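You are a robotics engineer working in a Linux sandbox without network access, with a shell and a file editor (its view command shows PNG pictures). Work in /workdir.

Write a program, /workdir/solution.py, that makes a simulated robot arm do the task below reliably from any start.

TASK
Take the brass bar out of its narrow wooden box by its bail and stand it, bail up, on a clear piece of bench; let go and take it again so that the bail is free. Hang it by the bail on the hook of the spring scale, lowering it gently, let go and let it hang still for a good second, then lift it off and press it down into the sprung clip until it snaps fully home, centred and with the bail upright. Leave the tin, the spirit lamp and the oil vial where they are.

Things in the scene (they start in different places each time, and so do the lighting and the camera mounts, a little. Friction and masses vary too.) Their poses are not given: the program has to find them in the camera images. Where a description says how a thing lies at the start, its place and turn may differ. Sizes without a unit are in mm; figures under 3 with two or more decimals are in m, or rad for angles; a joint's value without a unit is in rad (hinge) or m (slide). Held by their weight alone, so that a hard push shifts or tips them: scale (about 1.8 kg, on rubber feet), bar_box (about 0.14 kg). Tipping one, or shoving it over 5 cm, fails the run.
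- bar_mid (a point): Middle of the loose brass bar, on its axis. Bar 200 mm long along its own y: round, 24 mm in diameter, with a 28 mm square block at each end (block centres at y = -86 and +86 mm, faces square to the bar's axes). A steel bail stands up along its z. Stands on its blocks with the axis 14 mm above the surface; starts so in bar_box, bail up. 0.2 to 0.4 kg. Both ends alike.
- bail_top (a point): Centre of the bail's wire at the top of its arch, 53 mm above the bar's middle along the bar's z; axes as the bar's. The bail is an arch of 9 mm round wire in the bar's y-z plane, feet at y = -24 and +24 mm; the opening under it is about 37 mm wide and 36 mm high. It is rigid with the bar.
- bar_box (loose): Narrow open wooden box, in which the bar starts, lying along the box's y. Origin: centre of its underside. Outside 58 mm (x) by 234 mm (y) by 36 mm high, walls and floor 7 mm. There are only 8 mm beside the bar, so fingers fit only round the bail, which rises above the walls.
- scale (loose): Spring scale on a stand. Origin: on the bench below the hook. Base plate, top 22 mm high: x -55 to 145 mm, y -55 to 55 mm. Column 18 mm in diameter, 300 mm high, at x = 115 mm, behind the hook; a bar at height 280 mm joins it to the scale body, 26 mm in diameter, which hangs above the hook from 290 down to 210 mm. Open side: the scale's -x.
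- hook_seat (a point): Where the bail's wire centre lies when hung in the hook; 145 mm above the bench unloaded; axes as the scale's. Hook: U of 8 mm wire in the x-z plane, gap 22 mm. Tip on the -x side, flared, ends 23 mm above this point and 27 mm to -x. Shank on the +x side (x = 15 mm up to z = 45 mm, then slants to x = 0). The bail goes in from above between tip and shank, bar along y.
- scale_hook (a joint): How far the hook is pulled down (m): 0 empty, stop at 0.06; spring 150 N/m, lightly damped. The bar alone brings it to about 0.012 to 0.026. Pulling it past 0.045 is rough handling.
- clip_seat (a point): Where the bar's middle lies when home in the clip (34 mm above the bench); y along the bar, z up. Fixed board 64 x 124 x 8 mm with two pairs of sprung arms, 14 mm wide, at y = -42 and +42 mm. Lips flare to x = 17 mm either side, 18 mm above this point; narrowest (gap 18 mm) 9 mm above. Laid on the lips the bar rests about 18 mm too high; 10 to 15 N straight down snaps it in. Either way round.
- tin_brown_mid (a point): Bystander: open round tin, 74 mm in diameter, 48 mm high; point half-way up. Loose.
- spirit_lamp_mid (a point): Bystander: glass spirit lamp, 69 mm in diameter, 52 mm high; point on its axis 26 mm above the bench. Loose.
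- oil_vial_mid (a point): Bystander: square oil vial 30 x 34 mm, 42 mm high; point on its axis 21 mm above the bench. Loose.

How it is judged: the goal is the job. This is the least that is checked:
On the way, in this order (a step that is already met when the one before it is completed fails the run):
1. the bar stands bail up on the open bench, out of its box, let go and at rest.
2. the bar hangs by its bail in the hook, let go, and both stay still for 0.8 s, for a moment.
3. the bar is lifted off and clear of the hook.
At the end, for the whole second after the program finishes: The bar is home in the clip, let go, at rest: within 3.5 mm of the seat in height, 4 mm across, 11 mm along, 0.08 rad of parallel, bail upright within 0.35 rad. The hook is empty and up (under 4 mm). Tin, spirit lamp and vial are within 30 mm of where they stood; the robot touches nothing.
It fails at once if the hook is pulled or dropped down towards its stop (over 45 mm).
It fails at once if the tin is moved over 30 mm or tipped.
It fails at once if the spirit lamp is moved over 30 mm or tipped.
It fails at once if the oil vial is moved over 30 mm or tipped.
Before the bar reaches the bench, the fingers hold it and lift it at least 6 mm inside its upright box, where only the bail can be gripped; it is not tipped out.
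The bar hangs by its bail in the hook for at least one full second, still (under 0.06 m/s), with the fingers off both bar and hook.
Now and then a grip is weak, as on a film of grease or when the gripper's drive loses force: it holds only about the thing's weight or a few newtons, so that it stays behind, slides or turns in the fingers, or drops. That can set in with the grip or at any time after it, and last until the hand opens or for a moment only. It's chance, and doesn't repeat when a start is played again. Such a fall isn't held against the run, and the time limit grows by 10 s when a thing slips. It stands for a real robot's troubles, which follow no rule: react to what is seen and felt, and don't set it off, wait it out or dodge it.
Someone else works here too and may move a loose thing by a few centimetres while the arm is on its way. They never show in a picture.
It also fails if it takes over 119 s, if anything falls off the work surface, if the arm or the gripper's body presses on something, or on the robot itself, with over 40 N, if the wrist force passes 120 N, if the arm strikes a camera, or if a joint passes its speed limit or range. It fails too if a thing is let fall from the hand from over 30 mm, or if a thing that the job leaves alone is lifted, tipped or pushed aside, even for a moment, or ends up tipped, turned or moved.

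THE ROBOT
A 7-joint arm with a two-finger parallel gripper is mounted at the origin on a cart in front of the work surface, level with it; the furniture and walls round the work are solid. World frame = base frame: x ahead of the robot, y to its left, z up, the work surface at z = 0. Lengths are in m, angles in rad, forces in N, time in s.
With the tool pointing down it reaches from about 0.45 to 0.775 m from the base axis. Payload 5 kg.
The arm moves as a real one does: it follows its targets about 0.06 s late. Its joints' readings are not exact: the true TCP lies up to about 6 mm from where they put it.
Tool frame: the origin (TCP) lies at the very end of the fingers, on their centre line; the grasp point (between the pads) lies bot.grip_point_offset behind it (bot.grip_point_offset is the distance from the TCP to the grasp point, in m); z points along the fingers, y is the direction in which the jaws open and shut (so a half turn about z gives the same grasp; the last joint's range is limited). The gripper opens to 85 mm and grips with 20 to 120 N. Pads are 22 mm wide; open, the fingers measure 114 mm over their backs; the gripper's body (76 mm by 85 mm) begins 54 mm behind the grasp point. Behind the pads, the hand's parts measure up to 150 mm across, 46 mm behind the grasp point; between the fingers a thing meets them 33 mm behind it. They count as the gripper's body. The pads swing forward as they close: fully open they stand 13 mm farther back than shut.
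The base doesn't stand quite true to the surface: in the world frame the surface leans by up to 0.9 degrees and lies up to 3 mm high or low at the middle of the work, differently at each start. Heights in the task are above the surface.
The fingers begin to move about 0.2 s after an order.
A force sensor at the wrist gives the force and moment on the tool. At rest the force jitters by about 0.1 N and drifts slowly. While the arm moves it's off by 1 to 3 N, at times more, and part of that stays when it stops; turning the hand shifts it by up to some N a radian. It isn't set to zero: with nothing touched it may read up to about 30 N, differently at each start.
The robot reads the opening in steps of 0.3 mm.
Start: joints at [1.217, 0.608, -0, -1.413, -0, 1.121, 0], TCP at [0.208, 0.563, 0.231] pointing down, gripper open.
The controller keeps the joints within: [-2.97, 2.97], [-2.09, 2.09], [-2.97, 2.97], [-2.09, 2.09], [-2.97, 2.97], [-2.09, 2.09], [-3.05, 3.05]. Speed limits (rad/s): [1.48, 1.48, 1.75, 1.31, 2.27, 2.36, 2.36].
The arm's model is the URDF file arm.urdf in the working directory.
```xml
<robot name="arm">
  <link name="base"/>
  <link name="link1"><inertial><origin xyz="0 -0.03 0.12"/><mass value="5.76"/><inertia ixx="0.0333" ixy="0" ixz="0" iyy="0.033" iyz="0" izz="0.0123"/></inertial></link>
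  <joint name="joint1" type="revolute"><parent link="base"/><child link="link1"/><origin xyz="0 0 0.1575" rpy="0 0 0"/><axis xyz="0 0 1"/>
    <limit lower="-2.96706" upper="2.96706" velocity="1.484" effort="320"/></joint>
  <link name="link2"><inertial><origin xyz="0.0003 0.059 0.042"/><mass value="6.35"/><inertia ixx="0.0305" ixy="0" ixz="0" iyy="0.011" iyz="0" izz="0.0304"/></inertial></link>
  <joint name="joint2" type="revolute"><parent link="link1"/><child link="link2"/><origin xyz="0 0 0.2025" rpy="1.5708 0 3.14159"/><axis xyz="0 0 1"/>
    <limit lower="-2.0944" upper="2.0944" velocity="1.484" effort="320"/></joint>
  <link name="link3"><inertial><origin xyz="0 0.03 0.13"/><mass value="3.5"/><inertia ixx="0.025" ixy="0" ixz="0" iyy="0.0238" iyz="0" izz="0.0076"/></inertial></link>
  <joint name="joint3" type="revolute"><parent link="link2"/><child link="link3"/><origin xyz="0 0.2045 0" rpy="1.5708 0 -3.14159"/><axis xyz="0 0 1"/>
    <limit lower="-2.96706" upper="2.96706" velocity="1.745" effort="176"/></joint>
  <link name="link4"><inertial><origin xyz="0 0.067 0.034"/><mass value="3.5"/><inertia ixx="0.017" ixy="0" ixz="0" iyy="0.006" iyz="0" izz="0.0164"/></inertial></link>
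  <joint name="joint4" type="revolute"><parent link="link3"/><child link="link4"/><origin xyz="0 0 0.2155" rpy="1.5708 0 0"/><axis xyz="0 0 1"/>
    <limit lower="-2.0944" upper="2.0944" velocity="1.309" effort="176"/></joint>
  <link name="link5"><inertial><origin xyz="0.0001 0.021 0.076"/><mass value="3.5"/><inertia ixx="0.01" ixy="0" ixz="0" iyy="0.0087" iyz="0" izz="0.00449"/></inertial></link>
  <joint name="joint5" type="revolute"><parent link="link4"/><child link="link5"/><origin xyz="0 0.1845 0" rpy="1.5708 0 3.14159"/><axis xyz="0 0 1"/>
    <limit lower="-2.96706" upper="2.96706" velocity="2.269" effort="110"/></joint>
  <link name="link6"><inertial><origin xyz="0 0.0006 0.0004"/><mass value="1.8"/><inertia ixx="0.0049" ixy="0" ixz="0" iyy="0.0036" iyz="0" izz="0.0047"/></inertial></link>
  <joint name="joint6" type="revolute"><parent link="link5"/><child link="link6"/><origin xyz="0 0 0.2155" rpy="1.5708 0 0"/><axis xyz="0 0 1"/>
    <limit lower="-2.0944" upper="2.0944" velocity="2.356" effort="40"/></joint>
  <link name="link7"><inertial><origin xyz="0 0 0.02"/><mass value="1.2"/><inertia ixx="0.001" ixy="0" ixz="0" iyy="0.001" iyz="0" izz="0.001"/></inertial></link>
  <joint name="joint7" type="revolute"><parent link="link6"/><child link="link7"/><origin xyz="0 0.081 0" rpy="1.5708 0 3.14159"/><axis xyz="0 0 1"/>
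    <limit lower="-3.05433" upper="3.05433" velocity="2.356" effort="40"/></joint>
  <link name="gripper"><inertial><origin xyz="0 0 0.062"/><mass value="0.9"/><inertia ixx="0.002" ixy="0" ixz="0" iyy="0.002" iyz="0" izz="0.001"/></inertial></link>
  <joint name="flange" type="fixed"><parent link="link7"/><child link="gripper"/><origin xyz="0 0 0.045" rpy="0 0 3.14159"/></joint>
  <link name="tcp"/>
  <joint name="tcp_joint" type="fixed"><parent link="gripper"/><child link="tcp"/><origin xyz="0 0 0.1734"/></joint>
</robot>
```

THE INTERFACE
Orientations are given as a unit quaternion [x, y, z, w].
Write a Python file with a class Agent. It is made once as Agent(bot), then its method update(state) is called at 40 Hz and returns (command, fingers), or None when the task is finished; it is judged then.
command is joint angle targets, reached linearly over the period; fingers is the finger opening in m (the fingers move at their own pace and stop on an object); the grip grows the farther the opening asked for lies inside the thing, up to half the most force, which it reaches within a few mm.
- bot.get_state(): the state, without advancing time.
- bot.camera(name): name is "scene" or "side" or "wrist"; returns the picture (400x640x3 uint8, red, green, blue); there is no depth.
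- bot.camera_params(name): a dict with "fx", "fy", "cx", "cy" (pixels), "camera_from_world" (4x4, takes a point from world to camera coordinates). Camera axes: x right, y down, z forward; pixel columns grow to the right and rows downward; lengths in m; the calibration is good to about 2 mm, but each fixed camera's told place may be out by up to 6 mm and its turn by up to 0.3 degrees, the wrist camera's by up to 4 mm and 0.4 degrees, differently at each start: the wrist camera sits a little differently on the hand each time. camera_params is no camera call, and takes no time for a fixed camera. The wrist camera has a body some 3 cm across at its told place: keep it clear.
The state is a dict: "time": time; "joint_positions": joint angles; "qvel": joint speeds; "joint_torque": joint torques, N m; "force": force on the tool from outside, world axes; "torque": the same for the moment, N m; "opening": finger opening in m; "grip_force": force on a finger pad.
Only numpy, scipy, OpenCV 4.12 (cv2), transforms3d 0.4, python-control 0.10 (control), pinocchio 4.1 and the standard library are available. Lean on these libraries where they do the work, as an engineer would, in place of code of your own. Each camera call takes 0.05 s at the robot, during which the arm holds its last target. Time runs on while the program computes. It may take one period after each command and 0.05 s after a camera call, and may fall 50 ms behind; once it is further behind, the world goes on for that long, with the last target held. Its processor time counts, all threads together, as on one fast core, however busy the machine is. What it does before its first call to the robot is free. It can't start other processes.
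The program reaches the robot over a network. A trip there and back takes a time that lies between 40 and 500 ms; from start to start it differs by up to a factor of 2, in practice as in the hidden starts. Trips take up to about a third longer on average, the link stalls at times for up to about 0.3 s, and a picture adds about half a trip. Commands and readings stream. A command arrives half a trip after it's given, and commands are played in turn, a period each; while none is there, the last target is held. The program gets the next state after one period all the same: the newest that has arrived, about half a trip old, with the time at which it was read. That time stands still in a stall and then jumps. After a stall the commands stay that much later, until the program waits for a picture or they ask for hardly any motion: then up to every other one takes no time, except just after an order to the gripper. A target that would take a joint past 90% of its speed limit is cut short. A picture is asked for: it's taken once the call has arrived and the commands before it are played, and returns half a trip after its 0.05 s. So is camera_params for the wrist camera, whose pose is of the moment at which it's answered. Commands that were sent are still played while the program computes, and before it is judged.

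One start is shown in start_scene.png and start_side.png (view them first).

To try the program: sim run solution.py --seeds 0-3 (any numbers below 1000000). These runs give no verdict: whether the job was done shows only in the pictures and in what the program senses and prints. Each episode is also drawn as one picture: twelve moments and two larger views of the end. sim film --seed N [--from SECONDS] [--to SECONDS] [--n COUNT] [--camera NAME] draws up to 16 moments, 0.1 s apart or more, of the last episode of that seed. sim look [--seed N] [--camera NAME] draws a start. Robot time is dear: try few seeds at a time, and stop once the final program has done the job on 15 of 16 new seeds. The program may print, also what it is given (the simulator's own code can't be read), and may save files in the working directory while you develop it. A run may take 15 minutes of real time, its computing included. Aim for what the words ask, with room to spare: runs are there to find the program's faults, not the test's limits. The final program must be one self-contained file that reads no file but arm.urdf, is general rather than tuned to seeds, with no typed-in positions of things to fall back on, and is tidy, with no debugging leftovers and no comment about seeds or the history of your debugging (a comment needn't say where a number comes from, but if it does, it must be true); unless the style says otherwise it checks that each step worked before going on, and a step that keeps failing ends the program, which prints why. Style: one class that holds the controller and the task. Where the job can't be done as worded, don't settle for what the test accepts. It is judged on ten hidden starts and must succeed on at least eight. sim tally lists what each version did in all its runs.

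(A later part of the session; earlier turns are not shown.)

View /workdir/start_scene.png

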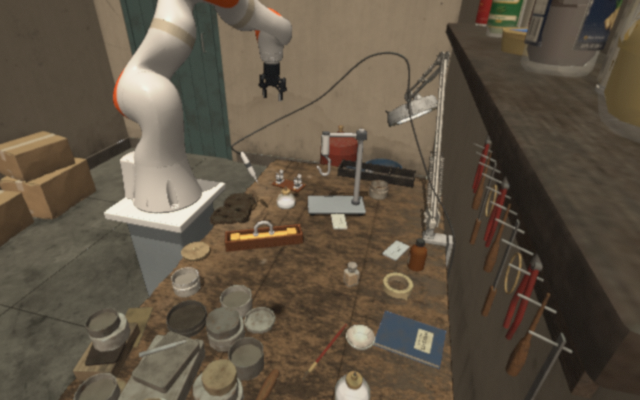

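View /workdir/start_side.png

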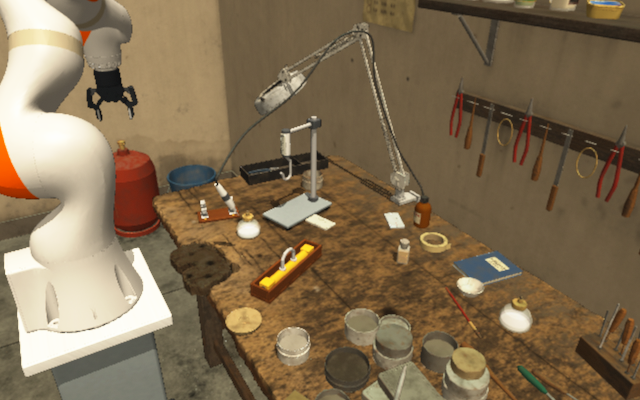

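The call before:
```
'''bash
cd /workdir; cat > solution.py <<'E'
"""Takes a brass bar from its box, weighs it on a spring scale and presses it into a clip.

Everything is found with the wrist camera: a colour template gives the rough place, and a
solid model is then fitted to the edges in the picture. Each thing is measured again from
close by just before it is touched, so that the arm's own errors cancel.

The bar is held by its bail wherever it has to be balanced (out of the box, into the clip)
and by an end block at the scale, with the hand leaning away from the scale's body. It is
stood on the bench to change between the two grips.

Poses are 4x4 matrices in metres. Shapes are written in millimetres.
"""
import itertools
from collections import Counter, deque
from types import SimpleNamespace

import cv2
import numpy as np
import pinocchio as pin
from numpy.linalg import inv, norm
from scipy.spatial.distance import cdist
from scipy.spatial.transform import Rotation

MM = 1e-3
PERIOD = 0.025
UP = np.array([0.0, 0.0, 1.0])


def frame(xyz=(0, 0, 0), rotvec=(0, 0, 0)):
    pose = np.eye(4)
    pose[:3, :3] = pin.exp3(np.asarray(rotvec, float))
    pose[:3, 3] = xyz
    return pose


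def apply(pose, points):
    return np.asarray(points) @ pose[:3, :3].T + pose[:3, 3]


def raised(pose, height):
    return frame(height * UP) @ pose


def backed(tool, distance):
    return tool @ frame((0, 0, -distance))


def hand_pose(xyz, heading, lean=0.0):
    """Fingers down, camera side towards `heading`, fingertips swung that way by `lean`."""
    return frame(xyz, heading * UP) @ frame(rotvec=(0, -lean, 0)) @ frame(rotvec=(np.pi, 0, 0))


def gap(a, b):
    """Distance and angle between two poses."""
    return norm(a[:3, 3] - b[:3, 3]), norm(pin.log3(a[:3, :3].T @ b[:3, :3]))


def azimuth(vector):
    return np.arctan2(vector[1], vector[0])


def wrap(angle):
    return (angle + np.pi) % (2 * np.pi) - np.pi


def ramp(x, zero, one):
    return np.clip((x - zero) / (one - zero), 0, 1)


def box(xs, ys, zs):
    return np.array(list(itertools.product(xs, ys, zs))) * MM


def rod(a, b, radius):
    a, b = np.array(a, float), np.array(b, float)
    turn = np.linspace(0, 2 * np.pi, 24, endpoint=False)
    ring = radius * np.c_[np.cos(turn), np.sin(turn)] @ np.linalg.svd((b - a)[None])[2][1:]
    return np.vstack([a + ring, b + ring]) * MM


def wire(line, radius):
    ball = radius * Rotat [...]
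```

View /tmp/a.png

```text
0.69 0.62 0.42 0.76 0.73    0.3 s  found the bar, the scale and the clip
cpu 0.37746971999999995
[0.4847 0.2709 0.0295] [ 0.583  -0.1089 -0.0032] 0.012257835298507571 [ 0.5456 -0.2702  0.0206] [0.0014 0.0345]
spot 0.07501606000000005
[-0.5725  0.9313  0.     -1.3028  0.3092  1.4539 -2.2067]
0.70 0.59 0.35 0.68 0.64    0.2 s  found the bar, the scale and the clip
cpu 0.37518369000000007
[ 0.4669 -0.2428  0.0144] [ 0.6256  0.0346 -0.0023] 0.05207016807614299 [0.5908 0.2159 0.0411] [-0.0029  0.0249]
spot 0.06122063999999994
[-0.3409  0.8871  0.     -1.392   0.4169  1.3431 -2.0933]
0.68 0.54 0.34 0.72 0.75    0.3 s  found the bar, the scale and the clip
cpu 0.38052449
[0.501  0.1989 0.0185] [0.6233 0.0352 0.0014] -0.2513096051103446 [ 0.4985 -0.3247  0.0194] [0.0213 0.0222]
spot 0.09311456000000007
[ 0.3882  0.99    0.     -1.1309 -0.2442  1.5352  2.2062]
0.69 0.52 0.34 0.65 0.79    0.3 s  found the bar, the scale and the clip
cpu 0.36923205999999986
[ 0.4328 -0.2425  0.0185] [ 0.6274 -0.027  -0.0053] 0.08512557316467925 [0.4292 0.2341 0.0328] [-0.0097  0.0023]
spot 0.11186052999999996
[-0.423   0.9706  0.     -1.2312  0.3509  1.4674 -2.1394]
0.68 0.71 0.36 0.80 0.85    0.3 s  found the bar, the scale and the clip
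cpu 0.36771559
[0.4616 0.1955 0.0253] [0.6512 0.1318 0.0035] -0.01301807296254737 [ 0.5479 -0.3011  0.0302] [0.0005 0.0145]
spot 0.060727550000000186
[-0.171   0.8493  0.     -1.4367  0.5095  1.2609 -1.9155]
0.69 0.58 0.35 0.64 0.69    0.2 s  found the bar, the scale and the clip
cpu 0.36590183899999973
[ 0.4504 -0.1626  0.02  ] [ 0.6283 -0.0043 -0.0028] 0.28898443075727714 [0.586  0.2198 0.0422] [-0.0102  0.0228]
spot 0.07333518999999988
[-0.3587  1.0264  0.     -1.0973  0.2723  1.5556 -2.2286]
0.67 0.60 0.38 0.62 0.71    0.2 s  found the bar, the scale and the clip
cpu 0.36284968999999956
[ 0.5067 -0.3066  0.0111] [ 0.6055 -0.1023 -0.0115] 0.32444085603105327 [0.45   0.1709 0.0355] [-0.0195  0.0191]
spot 0.05823794999999965
[-0.4925  1.1096  0.     -0.9548  0.1866  1.6512 -2.3589]
0.68 0.72 0.39 0.76 0.75    0.2 s  found the bar, the scale and the clip
cpu 0.3753649000000001
[ 0.475  -0.1821  0.0136] [0.6374 0.1362 0.003 ] 0.1183667730427579 [0.5132 0.3107 0.0417] [0.004  0.0262]
spot 0.07560126999999994
[-0.1728  0.884   0.     -1.3774  0.4583  1.3298 -2.0073]
```

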